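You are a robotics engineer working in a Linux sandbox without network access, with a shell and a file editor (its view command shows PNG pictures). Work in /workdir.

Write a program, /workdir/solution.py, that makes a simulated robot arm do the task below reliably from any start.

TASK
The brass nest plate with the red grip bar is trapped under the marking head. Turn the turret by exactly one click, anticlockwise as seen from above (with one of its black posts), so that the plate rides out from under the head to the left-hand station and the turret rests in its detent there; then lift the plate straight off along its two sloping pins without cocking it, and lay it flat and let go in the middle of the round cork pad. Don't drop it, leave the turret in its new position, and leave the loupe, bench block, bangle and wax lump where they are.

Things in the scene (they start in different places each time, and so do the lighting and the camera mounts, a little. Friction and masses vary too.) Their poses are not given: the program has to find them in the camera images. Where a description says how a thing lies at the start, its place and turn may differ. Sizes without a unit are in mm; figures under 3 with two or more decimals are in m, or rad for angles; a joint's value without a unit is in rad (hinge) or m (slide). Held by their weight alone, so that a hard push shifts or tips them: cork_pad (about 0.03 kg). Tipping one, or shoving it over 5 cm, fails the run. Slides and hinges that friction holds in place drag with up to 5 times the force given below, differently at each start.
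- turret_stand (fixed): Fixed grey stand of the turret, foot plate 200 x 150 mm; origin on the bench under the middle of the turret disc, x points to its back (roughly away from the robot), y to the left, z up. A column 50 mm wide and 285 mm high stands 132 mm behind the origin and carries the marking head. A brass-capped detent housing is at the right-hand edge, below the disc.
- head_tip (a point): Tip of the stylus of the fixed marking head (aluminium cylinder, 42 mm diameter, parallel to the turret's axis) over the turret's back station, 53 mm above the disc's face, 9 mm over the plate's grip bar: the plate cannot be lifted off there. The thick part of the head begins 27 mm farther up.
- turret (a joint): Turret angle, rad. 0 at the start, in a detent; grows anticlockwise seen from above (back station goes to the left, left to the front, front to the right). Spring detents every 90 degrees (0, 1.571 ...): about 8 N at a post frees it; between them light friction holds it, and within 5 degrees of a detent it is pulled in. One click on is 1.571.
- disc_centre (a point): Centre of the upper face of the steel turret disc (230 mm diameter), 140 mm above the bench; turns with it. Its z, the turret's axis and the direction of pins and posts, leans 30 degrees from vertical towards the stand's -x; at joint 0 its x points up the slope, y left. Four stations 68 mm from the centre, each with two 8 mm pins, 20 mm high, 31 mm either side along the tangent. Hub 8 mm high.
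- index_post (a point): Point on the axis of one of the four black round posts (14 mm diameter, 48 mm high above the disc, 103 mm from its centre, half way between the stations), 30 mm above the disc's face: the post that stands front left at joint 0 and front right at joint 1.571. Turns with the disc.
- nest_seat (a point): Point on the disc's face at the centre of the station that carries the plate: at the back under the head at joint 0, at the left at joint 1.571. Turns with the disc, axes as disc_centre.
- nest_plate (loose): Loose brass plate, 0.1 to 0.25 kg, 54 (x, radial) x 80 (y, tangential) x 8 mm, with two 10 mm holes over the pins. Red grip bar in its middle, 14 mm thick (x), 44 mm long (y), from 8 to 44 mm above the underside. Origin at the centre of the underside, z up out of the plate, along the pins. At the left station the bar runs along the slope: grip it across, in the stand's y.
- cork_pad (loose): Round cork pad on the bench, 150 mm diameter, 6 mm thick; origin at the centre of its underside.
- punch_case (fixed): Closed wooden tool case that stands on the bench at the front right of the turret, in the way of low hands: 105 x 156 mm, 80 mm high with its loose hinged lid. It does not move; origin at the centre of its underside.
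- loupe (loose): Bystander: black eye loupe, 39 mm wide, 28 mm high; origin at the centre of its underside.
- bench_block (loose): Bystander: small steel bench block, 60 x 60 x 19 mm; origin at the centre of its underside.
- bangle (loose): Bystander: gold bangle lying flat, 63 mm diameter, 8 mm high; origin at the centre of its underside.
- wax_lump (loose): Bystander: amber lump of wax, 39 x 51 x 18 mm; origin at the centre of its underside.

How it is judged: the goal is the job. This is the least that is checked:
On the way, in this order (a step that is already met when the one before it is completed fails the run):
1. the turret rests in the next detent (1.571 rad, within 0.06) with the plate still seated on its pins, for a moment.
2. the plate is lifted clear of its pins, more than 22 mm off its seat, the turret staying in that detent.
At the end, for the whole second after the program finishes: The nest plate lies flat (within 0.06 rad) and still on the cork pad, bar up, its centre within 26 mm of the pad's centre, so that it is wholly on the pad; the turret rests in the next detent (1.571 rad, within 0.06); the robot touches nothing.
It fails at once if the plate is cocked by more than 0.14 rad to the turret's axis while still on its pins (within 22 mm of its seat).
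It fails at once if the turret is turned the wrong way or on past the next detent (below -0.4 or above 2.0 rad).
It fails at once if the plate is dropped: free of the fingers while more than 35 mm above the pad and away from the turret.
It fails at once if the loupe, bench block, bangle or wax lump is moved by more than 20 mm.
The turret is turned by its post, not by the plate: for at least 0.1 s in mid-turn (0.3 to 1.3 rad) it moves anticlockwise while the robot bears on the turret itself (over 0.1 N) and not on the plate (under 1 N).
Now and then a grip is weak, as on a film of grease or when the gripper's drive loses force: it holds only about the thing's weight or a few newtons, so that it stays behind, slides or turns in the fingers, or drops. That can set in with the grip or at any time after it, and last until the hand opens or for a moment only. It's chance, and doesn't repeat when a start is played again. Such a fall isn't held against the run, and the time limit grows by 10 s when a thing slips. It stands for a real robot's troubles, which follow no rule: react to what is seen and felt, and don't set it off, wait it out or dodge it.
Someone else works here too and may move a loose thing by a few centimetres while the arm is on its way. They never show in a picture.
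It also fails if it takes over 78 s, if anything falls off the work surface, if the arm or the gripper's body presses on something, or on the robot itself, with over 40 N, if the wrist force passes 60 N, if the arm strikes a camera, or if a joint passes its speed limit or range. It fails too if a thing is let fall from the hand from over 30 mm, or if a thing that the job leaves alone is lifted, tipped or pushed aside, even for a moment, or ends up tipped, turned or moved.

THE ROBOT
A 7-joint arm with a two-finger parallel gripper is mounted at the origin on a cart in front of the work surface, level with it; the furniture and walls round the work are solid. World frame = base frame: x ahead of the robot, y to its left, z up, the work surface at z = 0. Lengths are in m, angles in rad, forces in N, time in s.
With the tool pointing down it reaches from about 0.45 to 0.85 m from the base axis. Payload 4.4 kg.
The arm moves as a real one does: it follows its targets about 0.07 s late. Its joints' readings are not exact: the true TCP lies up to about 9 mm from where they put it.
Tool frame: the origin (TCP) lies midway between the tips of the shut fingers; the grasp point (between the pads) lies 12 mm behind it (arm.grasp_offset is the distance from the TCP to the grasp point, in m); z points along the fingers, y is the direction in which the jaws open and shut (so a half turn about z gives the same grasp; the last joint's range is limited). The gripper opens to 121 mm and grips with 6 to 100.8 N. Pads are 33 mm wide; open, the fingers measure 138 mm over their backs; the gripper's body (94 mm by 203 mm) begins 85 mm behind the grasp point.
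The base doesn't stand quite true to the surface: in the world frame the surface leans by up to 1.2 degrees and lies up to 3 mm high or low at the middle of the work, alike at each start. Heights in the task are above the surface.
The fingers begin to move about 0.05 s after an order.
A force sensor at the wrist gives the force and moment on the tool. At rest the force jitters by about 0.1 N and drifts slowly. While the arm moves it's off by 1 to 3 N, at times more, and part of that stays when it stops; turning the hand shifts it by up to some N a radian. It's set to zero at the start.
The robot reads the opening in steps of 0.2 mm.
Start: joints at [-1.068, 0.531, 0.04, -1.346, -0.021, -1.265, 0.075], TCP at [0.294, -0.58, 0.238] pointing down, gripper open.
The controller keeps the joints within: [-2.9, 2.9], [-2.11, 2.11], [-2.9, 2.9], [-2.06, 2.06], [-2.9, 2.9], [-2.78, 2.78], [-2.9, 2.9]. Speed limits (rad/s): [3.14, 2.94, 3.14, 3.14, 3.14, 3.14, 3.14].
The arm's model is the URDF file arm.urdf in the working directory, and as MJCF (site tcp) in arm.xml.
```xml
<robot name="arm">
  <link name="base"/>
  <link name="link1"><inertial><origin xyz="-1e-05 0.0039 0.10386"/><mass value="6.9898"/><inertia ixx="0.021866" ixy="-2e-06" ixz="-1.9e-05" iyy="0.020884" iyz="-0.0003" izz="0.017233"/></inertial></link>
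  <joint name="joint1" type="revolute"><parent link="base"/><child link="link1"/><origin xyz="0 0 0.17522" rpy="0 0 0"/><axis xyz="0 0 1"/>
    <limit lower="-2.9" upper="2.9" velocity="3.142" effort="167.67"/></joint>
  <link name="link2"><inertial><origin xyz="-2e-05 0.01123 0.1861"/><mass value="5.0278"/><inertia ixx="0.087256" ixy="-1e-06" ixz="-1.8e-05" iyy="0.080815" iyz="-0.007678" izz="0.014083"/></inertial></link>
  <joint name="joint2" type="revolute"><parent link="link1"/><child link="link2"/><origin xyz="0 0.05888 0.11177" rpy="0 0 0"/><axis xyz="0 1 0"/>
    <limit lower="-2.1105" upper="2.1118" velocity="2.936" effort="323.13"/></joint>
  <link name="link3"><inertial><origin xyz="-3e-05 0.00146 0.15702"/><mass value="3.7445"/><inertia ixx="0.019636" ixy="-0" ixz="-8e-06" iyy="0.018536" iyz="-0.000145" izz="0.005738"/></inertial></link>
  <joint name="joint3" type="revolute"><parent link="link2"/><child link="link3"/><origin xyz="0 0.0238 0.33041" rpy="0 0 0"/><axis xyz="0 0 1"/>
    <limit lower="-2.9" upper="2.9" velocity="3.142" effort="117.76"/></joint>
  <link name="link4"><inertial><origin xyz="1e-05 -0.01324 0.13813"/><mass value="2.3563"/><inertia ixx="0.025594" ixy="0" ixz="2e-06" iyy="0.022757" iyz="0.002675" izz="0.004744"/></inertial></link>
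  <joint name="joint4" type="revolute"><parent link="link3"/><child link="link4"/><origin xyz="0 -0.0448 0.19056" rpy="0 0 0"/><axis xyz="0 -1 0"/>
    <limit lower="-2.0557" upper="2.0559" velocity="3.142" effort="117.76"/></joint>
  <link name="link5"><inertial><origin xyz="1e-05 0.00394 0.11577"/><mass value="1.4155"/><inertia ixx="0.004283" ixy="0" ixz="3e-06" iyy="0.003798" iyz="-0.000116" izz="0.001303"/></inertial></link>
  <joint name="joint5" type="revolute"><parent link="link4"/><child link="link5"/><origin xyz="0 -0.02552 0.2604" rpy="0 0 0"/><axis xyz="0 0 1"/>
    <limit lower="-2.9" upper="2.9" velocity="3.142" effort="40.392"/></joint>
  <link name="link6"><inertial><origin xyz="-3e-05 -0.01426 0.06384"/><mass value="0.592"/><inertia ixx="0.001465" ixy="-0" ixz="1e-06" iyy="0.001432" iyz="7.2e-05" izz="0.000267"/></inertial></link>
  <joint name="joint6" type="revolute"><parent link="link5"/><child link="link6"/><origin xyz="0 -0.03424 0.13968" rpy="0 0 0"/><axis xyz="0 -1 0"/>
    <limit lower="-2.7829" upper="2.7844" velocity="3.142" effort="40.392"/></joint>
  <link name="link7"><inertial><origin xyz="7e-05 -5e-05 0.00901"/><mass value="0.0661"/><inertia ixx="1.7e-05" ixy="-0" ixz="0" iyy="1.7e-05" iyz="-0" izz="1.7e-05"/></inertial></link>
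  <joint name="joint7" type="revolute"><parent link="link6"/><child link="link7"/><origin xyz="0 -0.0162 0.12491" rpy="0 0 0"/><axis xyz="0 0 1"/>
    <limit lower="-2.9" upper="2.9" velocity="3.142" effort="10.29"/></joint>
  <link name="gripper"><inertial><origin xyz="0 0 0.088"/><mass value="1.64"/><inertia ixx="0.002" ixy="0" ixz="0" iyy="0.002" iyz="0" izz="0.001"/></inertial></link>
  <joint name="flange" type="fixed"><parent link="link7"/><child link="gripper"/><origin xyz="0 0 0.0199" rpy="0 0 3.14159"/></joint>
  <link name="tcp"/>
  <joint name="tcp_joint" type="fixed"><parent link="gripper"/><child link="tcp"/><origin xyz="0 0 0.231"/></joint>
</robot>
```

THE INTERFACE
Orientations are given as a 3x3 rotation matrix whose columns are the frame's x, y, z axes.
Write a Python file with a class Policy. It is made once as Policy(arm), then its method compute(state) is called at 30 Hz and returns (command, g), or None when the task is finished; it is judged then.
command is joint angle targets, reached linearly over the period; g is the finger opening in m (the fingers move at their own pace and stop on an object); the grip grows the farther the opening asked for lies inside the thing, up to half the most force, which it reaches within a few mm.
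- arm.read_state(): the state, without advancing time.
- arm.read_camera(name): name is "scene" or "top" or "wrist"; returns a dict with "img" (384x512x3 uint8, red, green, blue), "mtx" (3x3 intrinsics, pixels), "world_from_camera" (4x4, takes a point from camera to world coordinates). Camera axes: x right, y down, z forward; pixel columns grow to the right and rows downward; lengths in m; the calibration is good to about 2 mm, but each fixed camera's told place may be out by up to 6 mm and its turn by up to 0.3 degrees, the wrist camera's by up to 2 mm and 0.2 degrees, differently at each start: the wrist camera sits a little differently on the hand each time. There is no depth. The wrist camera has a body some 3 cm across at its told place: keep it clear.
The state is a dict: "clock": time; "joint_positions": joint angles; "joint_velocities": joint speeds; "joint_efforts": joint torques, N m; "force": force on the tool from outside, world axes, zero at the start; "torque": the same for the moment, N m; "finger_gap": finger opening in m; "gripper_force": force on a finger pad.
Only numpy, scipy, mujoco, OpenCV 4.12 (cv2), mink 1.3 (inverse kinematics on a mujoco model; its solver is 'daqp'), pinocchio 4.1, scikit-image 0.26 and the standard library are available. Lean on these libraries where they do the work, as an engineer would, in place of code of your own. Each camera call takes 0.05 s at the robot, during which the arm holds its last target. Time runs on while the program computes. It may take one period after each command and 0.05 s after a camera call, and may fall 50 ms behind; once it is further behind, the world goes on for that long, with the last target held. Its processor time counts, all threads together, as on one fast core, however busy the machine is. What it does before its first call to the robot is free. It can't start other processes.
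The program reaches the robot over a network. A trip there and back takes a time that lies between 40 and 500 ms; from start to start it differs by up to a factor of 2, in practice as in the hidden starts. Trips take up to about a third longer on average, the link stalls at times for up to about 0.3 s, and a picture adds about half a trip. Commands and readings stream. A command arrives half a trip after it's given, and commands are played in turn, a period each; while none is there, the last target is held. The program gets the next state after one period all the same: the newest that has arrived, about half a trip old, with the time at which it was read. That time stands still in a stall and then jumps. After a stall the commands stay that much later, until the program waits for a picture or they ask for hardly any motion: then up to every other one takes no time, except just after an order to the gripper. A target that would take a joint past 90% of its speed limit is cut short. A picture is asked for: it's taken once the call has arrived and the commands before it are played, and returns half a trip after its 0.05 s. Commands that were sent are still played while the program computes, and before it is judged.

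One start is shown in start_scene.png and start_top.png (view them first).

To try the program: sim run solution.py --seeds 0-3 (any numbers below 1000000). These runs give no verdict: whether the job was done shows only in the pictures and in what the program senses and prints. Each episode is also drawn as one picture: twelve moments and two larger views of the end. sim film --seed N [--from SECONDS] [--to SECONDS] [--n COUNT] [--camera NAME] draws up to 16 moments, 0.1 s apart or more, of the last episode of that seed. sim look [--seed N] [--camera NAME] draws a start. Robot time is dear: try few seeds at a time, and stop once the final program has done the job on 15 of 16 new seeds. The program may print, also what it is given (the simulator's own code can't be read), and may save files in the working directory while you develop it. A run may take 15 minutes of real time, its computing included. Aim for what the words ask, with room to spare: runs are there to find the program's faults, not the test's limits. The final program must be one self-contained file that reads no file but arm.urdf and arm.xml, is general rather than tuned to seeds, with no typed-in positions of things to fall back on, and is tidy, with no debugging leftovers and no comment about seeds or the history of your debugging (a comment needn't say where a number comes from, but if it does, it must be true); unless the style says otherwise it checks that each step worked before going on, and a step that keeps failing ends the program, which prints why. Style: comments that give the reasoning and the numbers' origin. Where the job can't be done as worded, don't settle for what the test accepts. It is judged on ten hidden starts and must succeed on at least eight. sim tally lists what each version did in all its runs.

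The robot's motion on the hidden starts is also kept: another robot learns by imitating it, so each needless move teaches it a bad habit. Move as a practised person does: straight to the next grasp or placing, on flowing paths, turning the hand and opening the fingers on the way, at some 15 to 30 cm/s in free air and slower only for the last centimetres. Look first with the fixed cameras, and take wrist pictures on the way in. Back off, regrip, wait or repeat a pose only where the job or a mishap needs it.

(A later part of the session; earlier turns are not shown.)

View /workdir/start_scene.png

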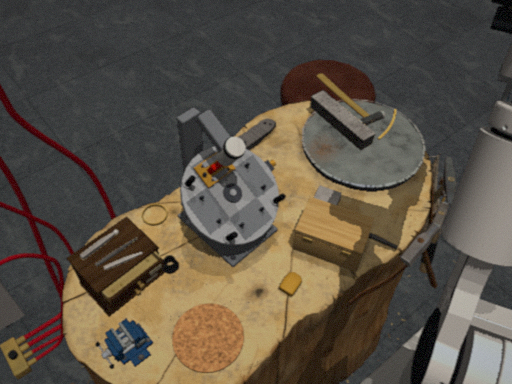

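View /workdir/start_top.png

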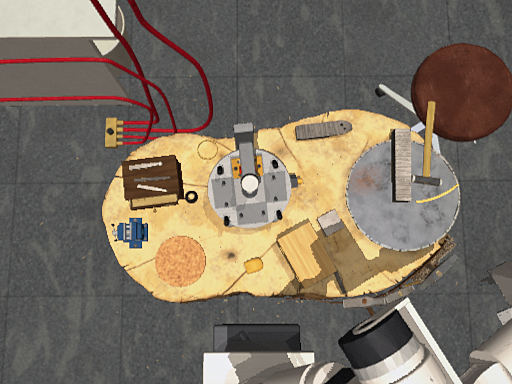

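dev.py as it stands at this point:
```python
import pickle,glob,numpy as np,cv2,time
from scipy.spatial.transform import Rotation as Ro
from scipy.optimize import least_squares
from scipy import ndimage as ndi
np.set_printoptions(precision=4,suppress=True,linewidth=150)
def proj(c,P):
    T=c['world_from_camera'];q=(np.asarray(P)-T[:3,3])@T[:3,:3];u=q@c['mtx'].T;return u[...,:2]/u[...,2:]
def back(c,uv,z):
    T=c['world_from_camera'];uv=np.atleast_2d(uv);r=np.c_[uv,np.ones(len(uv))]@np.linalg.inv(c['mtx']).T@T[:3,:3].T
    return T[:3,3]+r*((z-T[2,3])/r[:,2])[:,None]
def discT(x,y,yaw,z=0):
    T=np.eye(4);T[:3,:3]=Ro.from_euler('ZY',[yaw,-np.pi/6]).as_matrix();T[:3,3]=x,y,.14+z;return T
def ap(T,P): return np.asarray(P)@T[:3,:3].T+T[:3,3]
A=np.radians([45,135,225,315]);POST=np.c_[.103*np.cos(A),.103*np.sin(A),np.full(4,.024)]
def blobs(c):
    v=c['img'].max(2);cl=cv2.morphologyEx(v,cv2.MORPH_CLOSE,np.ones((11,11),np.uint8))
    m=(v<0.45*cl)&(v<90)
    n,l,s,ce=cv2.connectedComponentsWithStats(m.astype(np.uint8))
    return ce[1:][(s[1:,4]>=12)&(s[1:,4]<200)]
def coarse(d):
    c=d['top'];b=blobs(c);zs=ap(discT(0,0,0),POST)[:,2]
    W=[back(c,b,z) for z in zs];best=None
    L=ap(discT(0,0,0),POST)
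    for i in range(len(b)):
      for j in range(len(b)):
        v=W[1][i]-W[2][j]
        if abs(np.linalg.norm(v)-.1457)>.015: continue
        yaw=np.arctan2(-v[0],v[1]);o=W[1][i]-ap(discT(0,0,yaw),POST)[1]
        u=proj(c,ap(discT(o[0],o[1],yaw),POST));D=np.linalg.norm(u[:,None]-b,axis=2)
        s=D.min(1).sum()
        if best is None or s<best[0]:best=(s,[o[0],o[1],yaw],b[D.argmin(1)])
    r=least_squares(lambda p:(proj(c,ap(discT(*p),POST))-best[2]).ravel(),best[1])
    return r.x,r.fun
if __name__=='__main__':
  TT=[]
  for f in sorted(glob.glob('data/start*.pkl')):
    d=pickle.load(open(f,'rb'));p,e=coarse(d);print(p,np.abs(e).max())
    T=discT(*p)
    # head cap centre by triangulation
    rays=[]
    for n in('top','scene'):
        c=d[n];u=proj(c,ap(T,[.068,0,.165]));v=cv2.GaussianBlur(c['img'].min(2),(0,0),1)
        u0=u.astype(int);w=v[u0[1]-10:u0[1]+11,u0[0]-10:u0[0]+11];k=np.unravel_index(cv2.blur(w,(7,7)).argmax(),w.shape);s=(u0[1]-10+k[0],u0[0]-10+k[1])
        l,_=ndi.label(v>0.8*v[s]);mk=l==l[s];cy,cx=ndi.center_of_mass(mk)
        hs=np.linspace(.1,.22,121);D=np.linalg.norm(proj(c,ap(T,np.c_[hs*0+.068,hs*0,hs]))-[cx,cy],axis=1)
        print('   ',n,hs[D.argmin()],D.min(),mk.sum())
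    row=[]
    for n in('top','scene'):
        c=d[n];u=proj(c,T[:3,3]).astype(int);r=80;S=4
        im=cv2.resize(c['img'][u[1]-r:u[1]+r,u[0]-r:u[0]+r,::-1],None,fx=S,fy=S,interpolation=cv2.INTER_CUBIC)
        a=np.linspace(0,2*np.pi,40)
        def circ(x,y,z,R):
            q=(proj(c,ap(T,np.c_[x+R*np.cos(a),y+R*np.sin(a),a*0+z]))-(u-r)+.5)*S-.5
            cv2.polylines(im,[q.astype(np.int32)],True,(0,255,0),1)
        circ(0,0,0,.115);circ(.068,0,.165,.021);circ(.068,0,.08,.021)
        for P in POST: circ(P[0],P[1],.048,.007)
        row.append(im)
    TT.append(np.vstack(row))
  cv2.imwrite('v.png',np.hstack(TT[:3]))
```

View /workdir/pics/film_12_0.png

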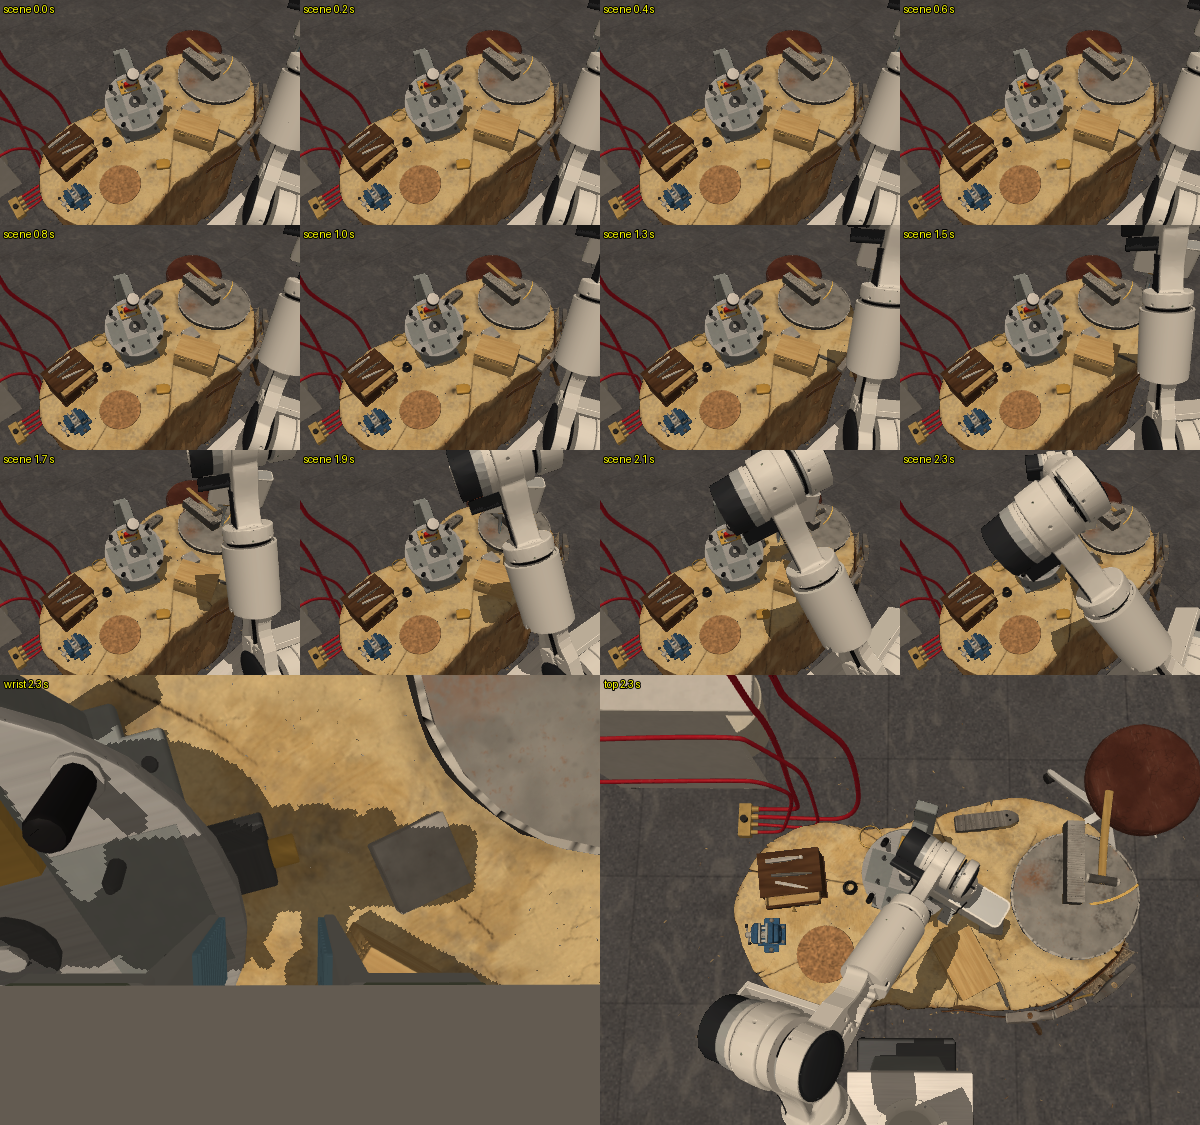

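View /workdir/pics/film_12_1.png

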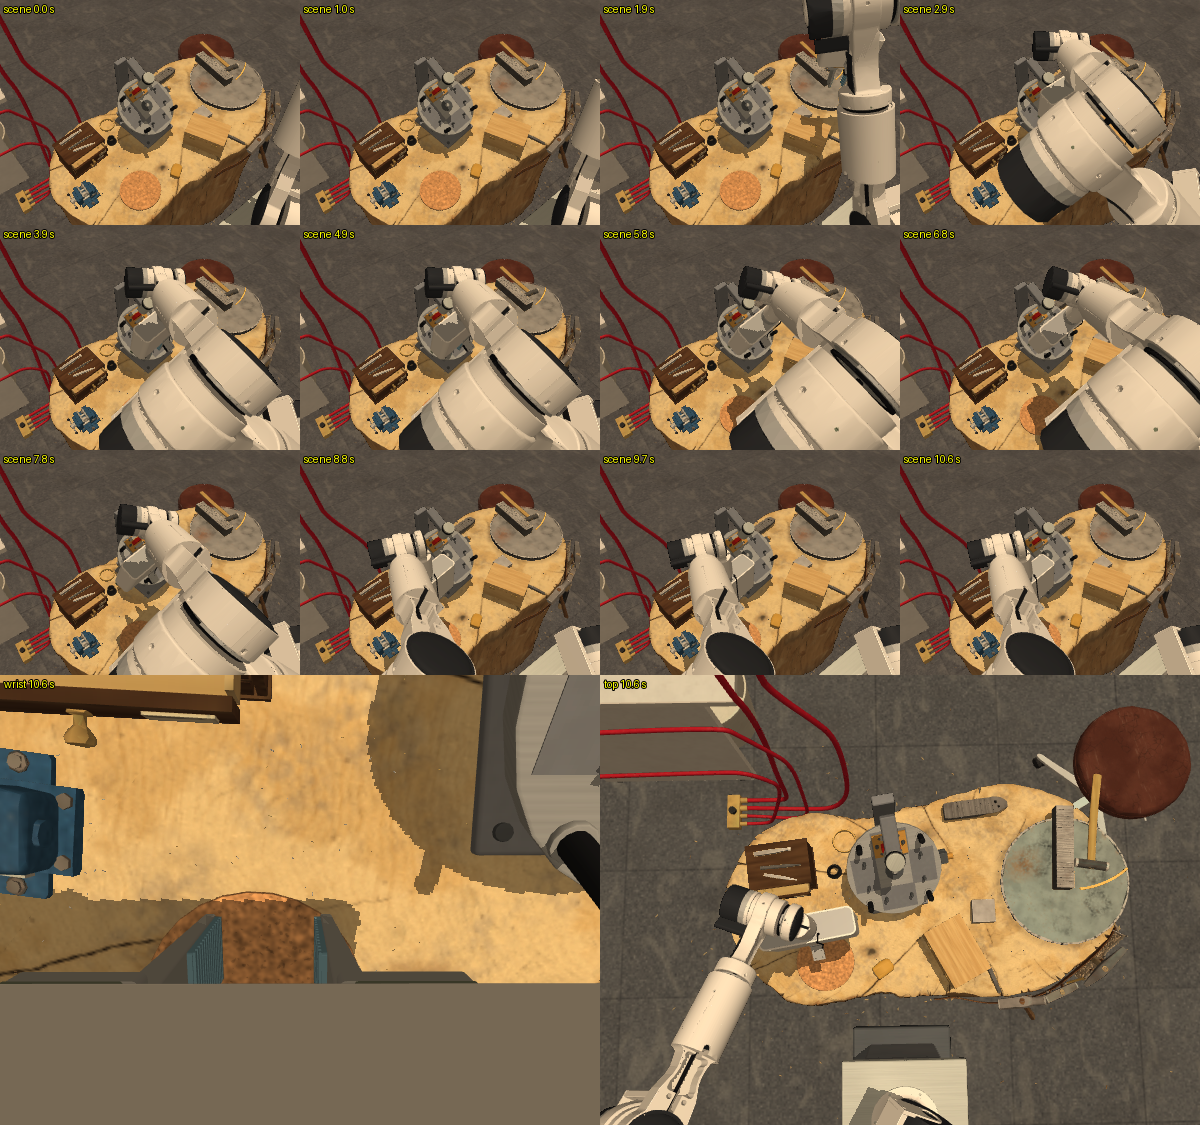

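```bash
cd /workdir; cat > vis.py <<'E'
import cv2
import mink
import mujoco
import numpy as np
from scipy.optimize import least_squares
from scipy.spatial.transform import Rotation

cv2.setNumThreads(1)

# ---- Sizes from the task description (m, rad) ----
SLOPE = np.radians(30)
DISC_HEIGHT = 0.140
CLICK = np.pi / 2
POST_CIRCLE, POST_WIDTH, POST_HEIGHT = 0.103, 0.014, 0.048
INDEX_POST = np.radians(135)          # front left, at turret angle 0
STATION = 0.068
BAR_WIDTH = 0.014
PAD_RADIUS, PAD_HEIGHT = 0.075, 0.006
# ---- Sizes measured in camera pictures ----
HUB_RADIUS = 0.022
HEAD_RADIUS, HEAD_TOP = 0.024, 0.142


def pose(position=(0, 0, 0), rotvec=(0, 0, 0)):
    T = np.eye(4)
    T[:3, :3] = cv2.Rodrigues(np.array(rotvec, float))[0]
    T[:3, 3] = position
    return T


def spin(angle):
    return pose(rotvec=(0, 0, angle))


def apply(T, points):
    return np.asarray(points) @ T[:3, :3].T + T[:3, 3]


def cylinder(x, y, radius, z0, z1, sides=20):
    a = np.linspace(0, 2 * np.pi, sides, endpoint=False)
    return np.vstack([np.c_[x + radius * np.cos(a), y + radius * np.sin(a), np.full(sides, z)]
                      for z in (z0, z1)])


def box(xs, ys, zs):
    return np.array([(x, y, z) for x in xs for y in ys for z in zs])


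POSTS = [apply(spin(CLICK / 2 + k * CLICK), cylinder(POST_CIRCLE, 0, POST_WIDTH / 2, 0.002, POST_HEIGHT))
         for k in range(4)]
FREE_PINS = [apply(spin(k * CLICK), cylinder(STATION, y, 0.004, 0, 0.020))
             for k in (1, 2, 3) for y in (-0.031, 0.031)]
DARK_PARTS = POSTS + FREE_PINS + [cylinder(0, 0, HUB_RADIUS, 0, 0.008, 32)]
HEAD = cylinder(STATION, 0, HEAD_RADIUS, 0.080, HEAD_TOP)
BAR = box((-BAR_WIDTH / 2, BAR_WIDTH / 2), (-0.022, 0.022), (0.008, 0.044))
PLATE = box((-0.027, 0.027), (-0.040, 0.040), (0, 0.008))
PAD = cylinder(0, 0, PAD_RADIUS, 0, PAD_HEIGHT, 64)
SEAT = pose((STATION, 0, 0))


class View:
    def __init__(self, shot):
        self.rgb = shot["img"].astype(np.float32)
        self.K = np.array(shot["mtx"], float)
        self.camera = np.array(shot["world_from_camera"], float)
        self.free = np.ones(self.rgb.shape[:2], np.uint8)

    def project(self, points):
        h = (np.asarray(points) - self.camera[:3, 3]) @ self.camera[:3, :3] @ self.K.T
        return h[..., :2] / h[..., 2:]

    def at_height(self, pixels, z):
        rays = np.c_[pixels, np.ones(len(pixels))] @ np.linalg.inv(self.K).T @ self.camera[:3, :3].T
        return self.camera[:3, 3] + rays * ((z - self.camera[2, 3]) / rays[:, 2:])

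    def silhouette(self, solid, margin=0):
        hull = cv2.convexHull(np.round(self.project(solid)).astype(np.int32))
        mask = cv2.fillConvexPoly(np.zeros_like(self.free), hull, 1)
        return cv2.polylines(mask, [hull], True, 1, 2 * margin + 1) > 0

    def hide(self, solid):
        self.free[self.silhouette(solid, 5)] = 0

    @staticmethod
    def sample(image, pixels):
        grid = np.asarray(pixels, np.float32).reshape(len(pixels), -1, 2)
        return cv2.remap(image, grid, None, cv2.INTER_LINEAR).reshape(np.shape(pixels)[:-1])

    def outline(self, T, solids, spacing=3.0):
        points, normals = [], []
        for solid in solids:
            uv = self.project(apply(T, solid))
            ring = cv2.convexHull(uv.astype(np.float32), returnPoints=False)[:, 0]
            ring = np.r_[ring, ring[0]]
            sides = np.diff(uv[ring], axis=0)
            along = np.r_[0, np.cumsum(np.linalg.norm(sides, axis=1))]
            s = np.arange(spacing / 2, along[-1], spacing)
            k = np.searchsorted(along, s) - 1
            length = np.diff(along)[k, None]
            share = (s - along[k])[:, None] / length
            points.append(solid[ring[k]] * (1 - share) + solid[ring[k + 1]] * share)
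            normals.append(sides[k][:, ::-1] * (1, -1) / length)
        points, normals = np.vstack(points), np.vstack(normals)
        seen = self.sample(self.free, self.project(apply(T, points))) > 0
        return points[seen], normals[seen]

    def edges(self, channel, pixels, normals, reach):
        steps = np.arange(-reach - 1, reach + 1.1, 0.5)
        profile = self.sample(channel, pixels[:, None] + steps[:, None] * normals[:, None])
        fall = profile[:, :-4] - profile[:, 4:]
        best = fall[:, 1:-1].argmax(1) + 1
        before, peak, after = (fall[np.arange(len(best)), best + k] for k in (-1, 0, 1))
        shift = 0.25 * (after - before) / np.maximum(2 * peak - before - after, 1e-6)
        return steps[2 + best] + np.clip(shift, -0.5, 0.5), peak

    def match(self, channel, pixels, normals, cap):
        step = self.sample(channel, pixels - 3 * normals) - self.sample(channel, pixels + 3 * normals)
        return np.clip(step / cap, -1, 1) * self.sample(self.free, pixels)

    def fit(self, T, solids, channel, contrast, spread, reaches):
        spread = np.array(spread, float)
        x, share = np.zeros(6), 0.0

        def moved(x):
            return T @ pose(x[:3] * spread[:3], x[3:] * spread[3:])

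        for reach in reaches:
            points, normals = self.outline(moved(x), solids)
            if len(points) < 12:
                return T, 0.0
            pixels = self.project(apply(moved(x), points))
            offset, fall = self.edges(channel, pixels, normals, reach)
            found = pixels + offset[:, None] * normals
            weight = np.clip(fall / contrast, 0, 1)

            def miss(x):
                return ((self.project(apply(moved(x), points)) - found) * normals).sum(1)

            def residuals(x):
                r = miss(x)
                return np.r_[weight * r / (1 + (4 * r / reach) ** 2) ** 0.35, x]

            x = least_squares(residuals, x, method="lm", max_nfev=40, ftol=1e-3).x
            share = np.mean((np.abs(miss(x)) < 1.5) & (weight > 0.5))
        return moved(x), share

    def darkness(self):
        return -cv2.GaussianBlur(self.rgb.max(2), (0, 0), 0.7)

    def redness(self):
        r, g, _ = cv2.split(cv2.GaussianBlur(self.rgb, (0, 0), 0.7))
        return np.maximum(r - 2 * g, 0)

    def corkness(self):
        r, g, _ = cv2.split(cv2.GaussianBlur(self.rgb, (0, 0), 1.0))
        return (r - g) / (r + g + 10)


def disc_pose(x, y, yaw):
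    return pose((x, y, DISC_HEIGHT), (0, 0, yaw)) @ pose(rotvec=(0, -SLOPE, 0))


def find_turret(view):
    value = view.rgb.max(2)
    around = cv2.morphologyEx(value, cv2.MORPH_CLOSE, np.ones((11, 11), np.uint8))
    middles = np.array([post.mean(0) for post in POSTS])
    upright = apply(disc_pose(0, 0, 0), middles)
    best = (np.inf, None, None)
    for ratio in (0.45, 0.55, 0.35):
        _, _, stats, blobs = cv2.connectedComponentsWithStats((value < ratio * around).astype(np.uint8))
        blobs = blobs[(stats[:, 4] >= 15) & (stats[:, 4] < 200)]
        spots = view.at_height(blobs, upright[1, 2])
        spans = spots[:, None] - spots
        apart = np.abs(np.linalg.norm(spans, axis=2) - POST_CIRCLE * np.sqrt(2))
        for i, j in np.argwhere((apart < 0.012) & (spans[..., 1] > np.abs(spans[..., 0]))):
            yaw = np.arctan2(-spans[i, j, 0], spans[i, j, 1])
            x, y, _ = (spots[i] + spots[j]) / 2 - apply(spin(yaw), upright[1:3].mean(0))
            gaps = np.linalg.norm(view.project(apply(disc_pose(x, y, yaw), middles))[:, None] - blobs, axis=2)
            if gaps.min(1).sum() < best[0]:
                best = (gaps.min(1).sum(), (x, y, yaw), blobs[gaps.argmin(1)])
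        if best[0] < 6:
            found = least_squares(lambda p: (view.project(apply(disc_pose(*p), middles)) - best[2]).ravel(), best[1])
            return disc_pose(*found.x)
    return None


def slide_to_match(view, T, solids, channel, cap, radius, step):
    points, normals = view.outline(T, solids, 5.0)
    if len(points) < 12: return T
    grid = np.arange(-radius, radius + step / 2, step)
    shifts = np.array([(x, y, 0) for x in grid for y in grid])
    pixels = view.project(apply(T, points) + shifts[:, None])
    return pose(shifts[view.match(channel, pixels, normals, cap).sum(1).argmax()]) @ T


def refine_turret(view, disc):
    dark = view.darkness()
    view.hide(apply(disc, HEAD))
    disc = slide_to_match(view, disc, DARK_PARTS, dark, 50, 0.024, 0.002)
    return view.fit(disc, DARK_PARTS, dark, 30, (0.01, 0.01, 0.01, 0.01, 0.01, 0.02), (8, 5, 3, 2))


def find_pad(view, middle, radius):
    cell = 0.003
    grid = np.arange(-radius - 0.09, radius + 0.09, cell)
    plane = np.stack(np.broadcast_arrays(middle[0] + grid[:, None], middle[1] + grid, middle[2] + PAD_HEIGHT), -1)
    pixels = view.project(plane)
    cork, free = view.sample(view.corkness(), pixels), view.sample(view.free, pixels)
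    edge = round(0.09 / cell)

    def shifted(image, angle, r):
        i, j = (edge + round(r / cell * c) for c in (np.cos(angle), np.sin(angle)))
        return image[i:i + len(grid) - 2 * edge, j:j + len(grid) - 2 * edge]

    score = 0
    for a in np.linspace(0, 2 * np.pi, 48, endpoint=False):
        inner, outer = PAD_RADIUS - 0.005, PAD_RADIUS + 0.005
        step = shifted(cork, a, inner) - shifted(cork, a, outer)
        score = score + np.clip(step / 0.06, -1, 1) * (step < 0.22) * shifted(free, a, inner) * shifted(free, a, outer)
    i, j = np.unravel_index(score.argmax(), score.shape)
    return pose(plane[i + edge, j + edge] - (0, 0, PAD_HEIGHT)), score[i, j] / 48


def wrist_view(shot, tool, gap):
    view = View(shot)
    tips = np.array([(x, side * gap / 2, 0) for side in (-1, 1) for x in np.linspace(-0.004, 0.010, 10)])
    normals = np.c_[-np.sign(tips[:, 1]), np.zeros(len(tips))]
    blue = cv2.GaussianBlur(view.rgb[..., 2] - view.rgb[..., 0], (0, 0), 0.7)
    offset, _ = view.edges(blue, view.project(apply(tool, tips)), normals, 8)
    left, right = np.median(offset.reshape(2, -1), axis=1)
    depth = np.linalg.norm(tool[:3, 3] - view.camera[:3, 3])
    view.cal=(left,right)
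    view.camera[:3, 3] -= tool[:3, 1] * (left - right) / 2 * depth / view.K[0, 0]
    view.free[254:] = 0
    for side in (-1, 1):
        ys = side * (gap / 2 + np.array([0, 0.009, 0.045]))
        view.hide(apply(tool, np.vstack([box((-0.017, 0.017), ys[:2], (0,)), box((-0.019, 0.019), ys[::2], (-0.09,))])))
    return view
E
cat > t1.py <<'E'
from vis import *
import pickle,glob,time
np.set_printoptions(precision=4,suppress=True,linewidth=150)
X=np.array([[-0.0001,-0.9795,-0.2012,0.066],[1,0,-0.0007,0.0143],[0.0006,-0.2012,0.9795,-0.2106],[0,0,0,1]])
def draw(v,items,S=2):
    im=v.rgb[...,::-1].copy();im[v.free==0]*=.6;im=cv2.resize(im.astype(np.uint8),None,fx=S,fy=S,interpolation=cv2.INTER_CUBIC)
    for T,s in items:
        p,n=v.outline(T,s)
        for u in v.project(apply(T,p)): cv2.circle(im,tuple(np.round((u+.5)*S-.5).astype(int)),1,(0,255,0),-1)
    return im[:270*S]
if __name__=='__main__':
  for f in sorted(glob.glob('data/start*')):
    d=pickle.load(open(f,'rb'));t=time.time();v=View(d['top']);D=find_turret(v);t1=time.time();P,s=find_pad(v,D[:3,3]*(1,1,0),.4);print(D[:3,3],P[:3,3],s,t1-t,time.time()-t1)
  rows=[]
  for f in sorted(glob.glob('data/hov*')):
    d=pickle.load(open(f,'rb'));v=View(d['top']);D=find_turret(v);P,s=find_pad(v,D[:3,3]*(1,1,0),.4);row=[]
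    for k in('w1','w1b','w2'):
        t=time.time();v=wrist_view(d[k],d[k]['world_from_camera']@np.linalg.inv(X),.045);D2,s=refine_turret(v,D)
        print(k,v.cal,D2[:3,3]-D[:3,3],np.degrees(Rotation.from_matrix(D2[:3,:3]@D[:3,:3].T).as_rotvec()),s,time.time()-t)
        if k!='w1b':row.append(draw(v,[(D2,DARK_PARTS)]))
    k='w3';v=wrist_view(d[k],d[k]['world_from_camera']@np.linalg.inv(X),.045);P2,s=find_pad(v,P[:3,3],.06);P3,s2=v.fit(P2,[PAD],v.corkness(),.04,(.01,.01,.005,.001,.001,.001),(6,3,2));print(P[:3,3],P2[:3,3],s,P3[:3,3],s2,v.cal)
    rows.append(np.vstack(row+[draw(v,[(P3,[PAD])])]))
  cv2.imwrite('v.png',np.hstack(rows))
E
python3 t1.py
```

View /workdir/v.png

```text
[0.6141 0.0224 0.14  ] [0.4001 0.2074 0.    ] 0.9962785 0.013915300369262695 0.013390064239501953
[ 0.6073 -0.0277  0.14  ] [0.4563 0.1573 0.    ] 0.9996703 0.010749578475952148 0.011499166488647461
[0.6036 0.0033 0.14  ] [0.4196 0.1913 0.    ] 1.0 0.009854316711425781 0.012348651885986328
[0.6315 0.0082 0.14  ] [0.4505 0.2232 0.    ] 0.99634886 0.009996175765991211 0.010783672332763672
[0.6071 0.0256 0.14  ] [0.4141 0.2286 0.    ] 1.0 0.009978055953979492 0.011442899703979492
[ 0.6165 -0.0015  0.14  ] [0.4565 0.2075 0.    ] 0.9978853 0.0102386474609375 0.011507511138916016
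[ 0.6248 -0.0019  0.14  ] [0.4558 0.1201 0.    ] 0.9758973 0.009654045104980469 0.011359214782714844
[0.6075 0.0374 0.14  ] [0.4715 0.2104 0.    ] 0.9869673 0.009963512420654297 0.011565446853637695
w1 (np.float64(-2.886705704033375), np.float64(2.3678562669083476)) [ 0.0082 -0.0025  0.0017] [0.0372 0.5317 0.0402] 0.7865612648221344 0.025436878204345703
w1b (np.float64(-2.8993132673203945), np.float64(2.3689922727644444)) [ 0.0082 -0.0025  0.0017] [0.0528 0.5081 0.0583] 0.8031496062992126 0.02432107925415039
w2 (np.float64(-2.63140232488513), np.float64(2.3534604012966156)) [ 0.0083 -0.003   0.0022] [ 0.5252  0.0213 -0.0421] 0.8471337579617835 0.021349668502807617
[0.4    0.2073 0.    ] [0.406  0.2073 0.    ] 0.16666667 [0.403  0.2044 0.0005] 1.0 (np.float64(-2.574632339179516), np.float64(2.6654428765177727))
w1 (np.float64(-0.3511119782924652), np.float64(0.20206165313720703)) [0.0047 0.0087 0.005 ] [0.1291 0.2354 0.0605] 0.8196078431372549 0.026181936264038086
w1b (np.float64(-0.3450673446059227), np.float64(0.1813228353857994)) [0.0051 0.0085 0.004 ] [-0.0073  0.425  -0.1364] 0.8274509803921568 0.023866891860961914
w2 (np.float64(-0.5311629446223378), np.float64(-0.46765616280026734)) [0.0042 0.0083 0.0053] [0.5064 0.0472 0.02  ] 0.8346456692913385 0.01921224594116211
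[0.4194 0.1914 0.    ] [0.4104 0.2274 0.    ] 0.22916667 [0.41   0.2239 0.0027] 1.0 (np.float64(-0.4573917696252465), np.float64(0.08625043032225221))
```

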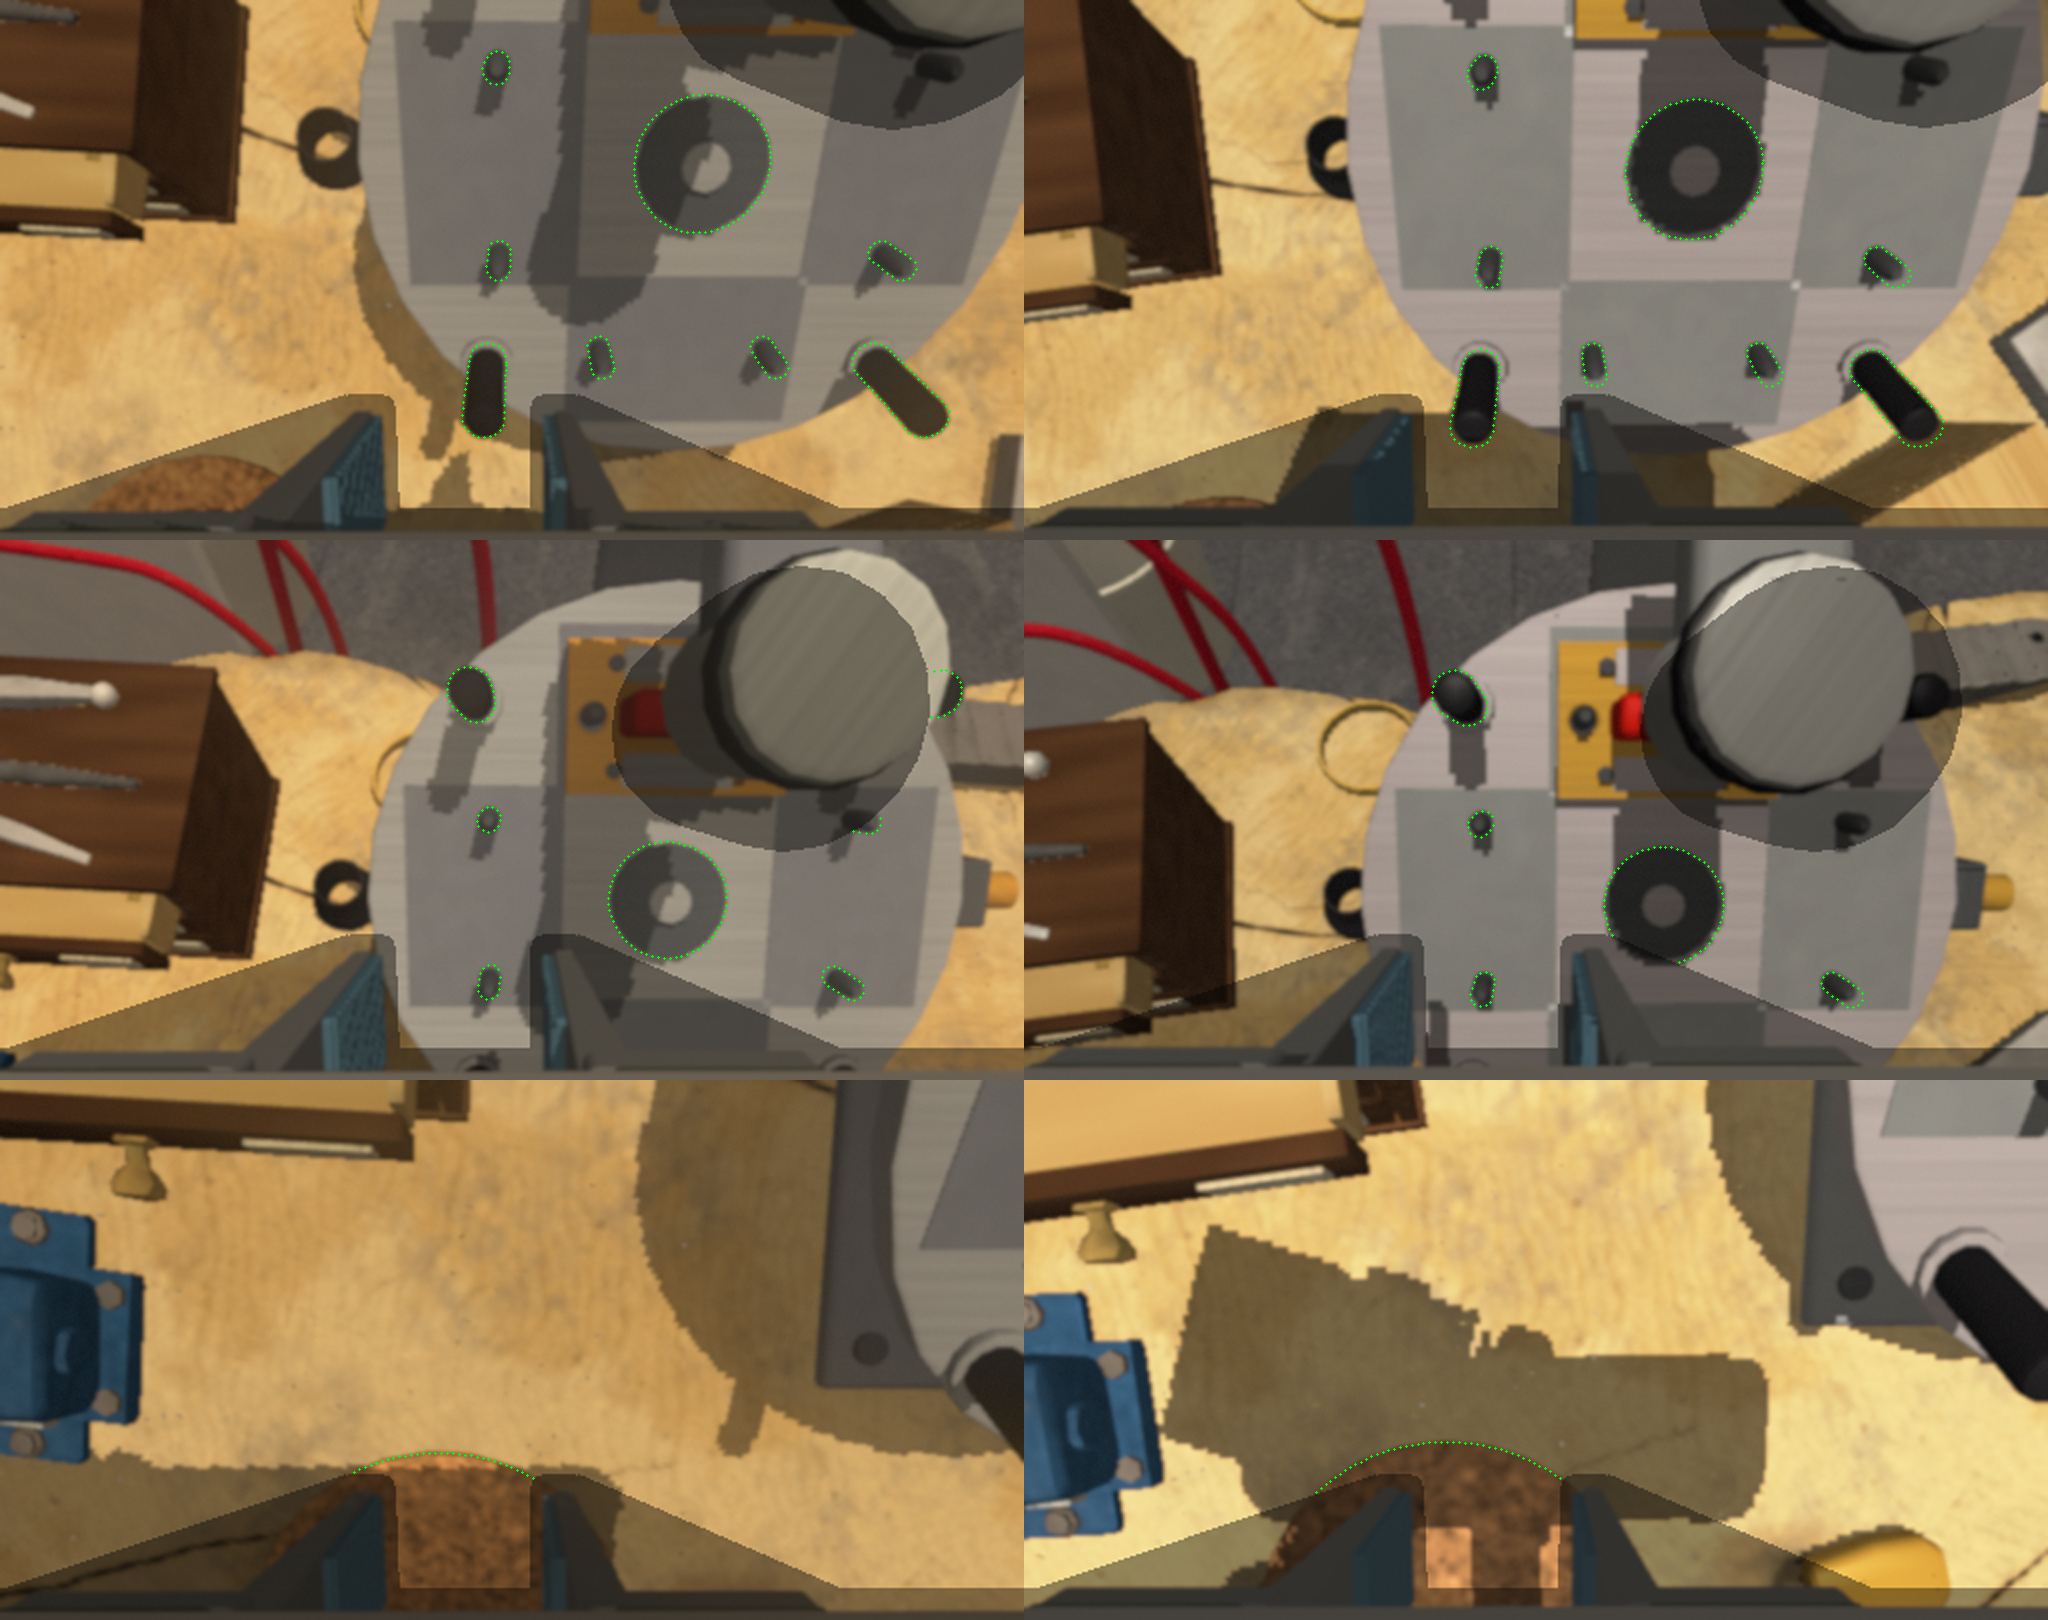

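```bash
cd /workdir; python3 - <<'E'
s=open('vis.py').read()
s=s.replace("0.009, 0.045","0.008, 0.022").replace("    view.cal=(left,right)\n","")
s=s.replace('''POSTS = [apply(spin(CLICK / 2 + k * CLICK), cylinder(POST_CIRCLE, 0, POST_WIDTH / 2, 0.002, POST_HEIGHT))
         for k in range(4)]
FREE_PINS = [apply(spin(k * CLICK), cylinder(STATION, y, 0.004, 0, 0.020))''','''def peg(x, y, radius, z0, z1):
    return np.vstack([cylinder(x, y, radius, z0, z1 - radius), cylinder(x, y, 0.7 * radius, z0, z1 - 0.3 * radius), [(x, y, z1)]])


POSTS = [apply(spin(CLICK / 2 + k * CLICK), peg(POST_CIRCLE, 0, POST_WIDTH / 2, 0.004, POST_HEIGHT))
         for k in range(4)]
FREE_PINS = [apply(spin(k * CLICK), peg(STATION, y, 0.004, 0, 0.020))''')
open('vis.py','w').write(s)
E
sed -i 's/,v.cal,/,/; s/,s2,v.cal/,s2/' t1.py; python3 t1.py | tail -8
cat > mot.py <<'E'


PERIOD = 1 / 30
FAST, NEAR, SLOW = 0.28, 0.12, 0.05
SWIVEL = -1.1
OPEN = 0.045
POST_LEAN = np.radians(14)
POST_GRIP_HEIGHT = 0.034
HOVER = 0.05
DOWN = np.diag([1.0, -1.0, -1.0, 1.0])


class Failed(Exception):
    pass


def smooth_path(start, legs, blend):
    poses = [start] + [T for T, _ in legs]
    turns = Rotation.from_matrix([T[:3, :3] @ start[:3, :3].T for T in poses]).as_rotvec()
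    knots = np.c_[[T[:3, 3] for T in poses], turns]
    steps = np.diff(knots, axis=0)
    durations = np.maximum(np.linalg.norm(steps[:, :3], axis=1) / [speed for _, speed in legs],
                           np.linalg.norm(steps[:, 3:], axis=1) / 1.0)
    times = np.r_[0, np.cumsum(durations + 1e-6)]
    window = np.hanning(round(blend / PERIOD) + 2)[1:-1]
    ticks = np.arange(2 - len(window), np.ceil(times[-1] / PERIOD) + len(window)) * PERIOD
    rows = np.array([np.convolve(np.interp(ticks, times, k), window / window.sum(), "valid") for k in knots.T]).T
    return [pose(row[:3], row[3:]) @ pose(rotvec=cv2.Rodrigues(start[:3, :3])[0][:, 0]) for row in rows]


class Policy:
    def __init__(self, arm):
        self.arm = arm
        model = mujoco.MjModel.from_xml_path("arm.xml")
        model.jnt_range[:] *= 0.98
        self.ik = mink.Configuration(model)
        self.readings = mink.Configuration(model)
        self.reach = mink.FrameTask("tcp", "site", position_cost=1.0, orientation_cost=0.3, lm_damping=0.01)
        self.posture = mink.PostureTask(model, cost=[0, 0, 0.003, 0, 0, 0, 0])
        self.limits = [mink.ConfigurationLimit(model)]
        self.steps = self.job()

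    def compute(self, state):
        self.state = state
        try:
            return next(self.steps, None)
        except Failed as why:
            print("Giving up:", why)
            return None

    def felt_tool(self):
        self.readings.update(self.state["joint_positions"])
        return self.readings.get_transform_frame_to_world("tcp", "site").as_matrix()

    def command(self, tool):
        self.tool = tool
        self.ticks += 1
        share = 0.5 - 0.5 * np.cos(np.pi * min(self.ticks * PERIOD / 2.4, 1))
        self.posture.set_target(self.home + share * (SWIVEL - self.home))
        self.reach.set_target(mink.SE3.from_matrix(tool))
        for _ in range(3):
            self.ik.integrate_inplace(mink.solve_ik(self.ik, [self.reach, self.posture], 1.0, "daqp", 1e-8, limits=self.limits), 1.0)
        return self.ik.q.copy(), self.opening

    def travel(self, legs, trouble=None, blend=0.45):
        for tool in smooth_path(self.tool, legs, blend):
            if trouble and trouble():
                return False
            yield self.command(tool)
        return True

    def hold(self, seconds, done=None):
        for _ in range(round(seconds / PERIOD)):
            if done and done():
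                return True
            yield self.command(self.tool)
        return False

    def look(self):
        shot = self.arm.read_camera("wrist")
        self.state = self.arm.read_state()
        return wrist_view(shot, self.felt_tool(), self.state["finger_gap"])

    def on_post(self, angle, back=0.0):
        a = INDEX_POST + angle
        centre = pose((POST_CIRCLE * np.cos(a), POST_CIRCLE * np.sin(a), POST_GRIP_HEIGHT), (0, SLOPE - POST_LEAN, 0))
        return self.disc @ centre @ DOWN @ pose((0, 0, self.arm.grasp_offset - back))

    def job(self):
        self.home = np.array(self.state["joint_positions"])
        self.ik.update(self.home)
        self.tool, self.ticks, self.opening = self.felt_tool(), 0, OPEN
        top = View(self.arm.read_camera("top"))
        self.disc = find_turret(top)
        self.pad, score = find_pad(top, self.disc[:3, 3] * (1, 1, 0), 0.4)
        hover = self.on_post(0, HOVER)
        via = pose((0, 0, 0.025)) @ self.on_post(0, HOVER) @ pose((-0.012, 0.24, 0))
        yield from self.travel([(via, FAST), (hover, FAST)], blend=0.7)
        self.disc, q = refine_turret(self.look(), self.disc)
        print("turret", q)
        yield from self.travel([(self.on_post(0), NEAR)], blend=0.35)
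        self.opening = POST_WIDTH - 0.0015
        yield from self.hold(1.5, lambda: self.state["gripper_force"] > 3)
        yield from self.travel([(self.on_post(a), 0.10) for a in np.linspace(0, CLICK, 19)[1:]], blend=0.5)
        self.opening = OPEN
        yield from self.hold(1.0, lambda: self.state["finger_gap"] > 0.018)
        seat = self.disc @ spin(CLICK) @ SEAT
        grip = pose((0, 0.009, 0.032)) @ spin(-CLICK) @ DOWN @ pose((0, 0, self.arm.grasp_offset))
        up = pose((0, 0, 0.052))
        rise = pose(self.disc[:3, 2] * 0.055) @ self.tool
        yield from self.travel([(rise, 0.18), (seat @ up @ grip, 0.22)])
        view = self.look()
        turned, q = refine_turret(view, self.disc @ spin(CLICK))
        plate, q2 = view.fit(turned @ SEAT, [BAR], view.redness(), 20, (.002, .002, .0005, .002, .002, .02), (5, 3, 2))
        E = np.linalg.inv(self.disc @ spin(CLICK)) @ turned
        print("turned", q, E[:3, 3], cv2.Rodrigues(E[:3, :3])[0].T, q2, (np.linalg.inv(turned @ SEAT) @ plate)[:3, 3])
        yield from self.travel([(plate @ grip, NEAR)], blend=0.35)
        self.opening = 0.008
        yield from self.hold(1.5, lambda: self.state["gripper_force"] > 20)
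        self.pad = pose(turned[:3, 3] - self.first) @ self.pad if False else self.pad
        yaw = np.arctan2(plate[1, 0], plate[0, 0])
        lay = self.pad @ pose((0, 0, PAD_HEIGHT), (0, 0, yaw))
        lifted = plate @ pose((0, 0, 0.062)) @ grip
        hover = lay @ pose((0, 0, 0.04)) @ grip
        via = hover.copy()
        via[:3, 3] = lifted[:3, 3] + (hover[:3, 3] - lifted[:3, 3]) * (0.75, 0.75, 0.25)
        yield from self.travel([(plate @ pose((0, 0, 0.026)) @ grip, 0.06), (lifted, 0.16), (via, 0.22), (hover, 0.22)], blend=0.4)
        view = self.look()
        view.hide(apply(self.felt_tool() @ np.linalg.inv(grip), np.vstack([PLATE, BAR])))
        pad, s = find_pad(view, self.pad[:3, 3], 0.06)
        pad, s2 = view.fit(pad, [PAD], view.corkness(), .04, (.01, .01, .005, .001, .001, .001), (6, 3, 2))
        print("pad", self.pad[:3, 3], pad[:3, 3], s, s2)
        lay = pad @ pose((0, 0, PAD_HEIGHT), (0, 0, yaw))
        yield from self.travel([(lay @ pose((0, 0, 0.008)) @ grip, NEAR)])
        yield from self.hold(0.3)
        f0 = self.state["force"][2]
        yield from self.travel([(lay @ pose((0, 0, -0.008)) @ grip, 0.008)], lambda: self.state["force"][2] > f0 + 4)
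        print("touch", (self.felt_tool() - lay @ grip)[2, 3], (self.tool - lay @ grip)[2, 3])
        yield from self.hold(0.4)
        self.opening = OPEN
        yield from self.hold(1.0, lambda: self.state["finger_gap"] > 0.018)
        yield from self.travel([(pose((0, 0, 0.07)) @ self.tool, 0.18)])
        self.look()
E
cat vis.py mot.py > solution.py
cat > offl.py <<'E'
# offline: kinematic run with stubbed perception; reports joint ranges, speeds and hand/plate clearance
import solution as S, numpy as np, itertools
from solution import *
np.set_printoptions(precision=2,suppress=True,linewidth=170)
class Arm:
    grasp_offset=.012
    def read_camera(s,n): return None
class V:
    def __init__(s,*a):pass
    def fit(s,T,*a): return T,1
    def __getattr__(s,k): return lambda *a:None
S.View=V;S.refine_turret=lambda v,T:(T,1);S.print=lambda *a:None
def dist(T,P,lo,hi):
    L=apply(np.linalg.inv(T),P);return np.linalg.norm(np.maximum(np.maximum(lo-L,L-np.array(hi)),0),axis=1).min()
def dense(x,y,r,a,b): return np.vstack([cylinder(x,y,r,z,z) for z in np.linspace(a,b,8)])
for (x,y,yaw),pad in itertools.product([(.595,0,0),(.595,.04,.33),(.595,-.04,-.33),(.64,-.04,.33),(.64,.04,-.33)],[(.38,.19),(.47,.2),(.44,.1)]):
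    D=disc_pose(x,y,yaw);S.find_turret=lambda v:D;S.find_pad=lambda *a:(pose((*pad,0)),1)
    p=Policy(Arm());p.look=lambda:V();q=np.array([-1.068,0.531,0.04,-1.346,-0.021,-1.265,0.075]);Q=[];g=.12;e=0;ch=[];cp=[];cl=[1]
    head=apply(D,dense(.068,0,.024,.08,.142));posts=apply(D,np.vstack([dense(a*.0728,b*.0728,.007,0,.048) for a in(-1,1) for b in(-1,1)]+[cylinder(0,0,.115,-.01,0,60)]))
    while 1:
        r=p.compute(dict(joint_positions=q,finger_gap=g,gripper_force=50,force=np.zeros(3)))
        if r is None:break
        q,g=r;Q.append(q);T=p.ik.get_transform_frame_to_world('tcp','site').as_matrix();e=max(e,np.abs(T-p.tool)[:3,3].max())
        ch.append(dist(T,head,[-.047,-.1015,-.25],[.047,.1015,-.097]));cp.append(dist(T,posts,[-.047,-.1015,-.25],[.047,.1015,-.097]))
        if g==.008 and (T[2,3]>.185 or len(cl)>1): cl.append(dist(T,posts,[-.031,-.027,.012],[.049,.027,.02]))
    Q=np.array(Q);print((x,y,yaw),pad,'T %.1f e %.1f'%(len(Q)/30,e*1e3),'q4 %.2f v %.2f'%(Q[:,3].min(),np.abs(np.diff(Q,axis=0)).max()*30),'head first %.0f all %.0f posts %.0f plate %.0f'%(1e3*min(ch[:110]),1e3*min(ch),1e3*min(cp),1e3*min(cl)))
E
python3 offl.py
```

```text
w1 [ 0.007  -0.0027  0.0049] [0.3544 0.172  0.111 ] 0.7644628099173554 0.026865243911743164
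w1b [ 0.007  -0.0027  0.0049] [0.3566 0.1621 0.1113] 0.7727272727272727 0.02704930305480957
w2 [ 0.0065 -0.0032  0.0061] [ 0.5934 -0.0379 -0.1085] 0.7467532467532467 0.022988319396972656
[0.3997 0.2072 0.    ] [0.4057 0.2072 0.    ] 0.16666667 [0.403  0.2044 0.0006] 1.0
w1 [0.0046 0.0089 0.006 ] [ 0.5915 -0.0658  0.2775] 0.871900826446281 0.024165868759155273
w1b [0.0047 0.0089 0.006 ] [ 0.535  -0.0946  0.2707] 0.8636363636363636 0.023517370223999023
w2 [0.004  0.0086 0.0067] [0.4861 0.1566 0.0633] 0.8888888888888888 0.021525859832763672
[0.419  0.1914 0.    ] [0.413  0.2274 0.    ] 0.25243118 [0.4102 0.2238 0.0038] 1.0
(0.595, 0, 0) (0.38, 0.19) T 15.4 e 0.0 q4 -1.97 v 1.15 head first 36 all 6 posts 61 plate 21
(0.595, 0, 0) (0.47, 0.2) T 15.2 e 0.0 q4 -1.96 v 1.27 head first 36 all 6 posts 19 plate 19
(0.595, 0, 0) (0.44, 0.1) T 15.1 e 0.0 q4 -1.96 v 1.24 head first 36 all 6 posts 24 plate 0
(0.595, 0.04, 0.33) (0.38, 0.19) T 15.4 e 0.0 q4 -1.98 v 1.46 head first 36 all 6 posts 41 plate 20
(0.595, 0.04, 0.33) (0.47, 0.2) T 15.3 e 0.0 q4 -1.98 v 1.51 head first 36 all 6 posts 0 plate 16
(0.595, 0.04, 0.33) (0.44, 0.1) T 15.3 e 0.0 q4 -1.98 v 1.27 head first 36 all 6 posts 0 plate 0
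(0.595, -0.04, -0.33) (0.38, 0.19) T 15.5 e 0.0 q4 -1.96 v 1.14 head first 36 all 6 posts 61 plate 21
(0.595, -0.04, -0.33) (0.47, 0.2) T 15.3 e 0.0 q4 -1.94 v 1.14 head first 36 all 6 posts 61 plate 21
(0.595, -0.04, -0.33) (0.44, 0.1) T 15.1 e 0.0 q4 -1.94 v 1.21 head first 36 all 6 posts 61 plate 16
(0.64, -0.04, 0.33) (0.38, 0.19) T 15.6 e 0.0 q4 -1.97 v 1.13 head first 36 all 6 posts 61 plate 21
(0.64, -0.04, 0.33) (0.47, 0.2) T 15.4 e 0.0 q4 -1.87 v 1.31 head first 36 all 6 posts 61 plate 20
(0.64, -0.04, 0.33) (0.44, 0.1) T 15.2 e 0.0 q4 -1.90 v 1.33 head first 36 all 6 posts 23 plate 20
(0.64, 0.04, -0.33) (0.38, 0.19) T 15.8 e 0.0 q4 -1.96 v 1.12 head first 36 all 6 posts 61 plate 22
(0.64, 0.04, -0.33) (0.47, 0.2) T 15.5 e 0.0 q4 -1.85 v 1.12 head first 36 all 6 posts 61 plate 21
(0.64, 0.04, -0.33) (0.44, 0.1) T 15.5 e 0.0 q4 -1.90 v 1.12 head first 36 all 6 posts 61 plate 21
```

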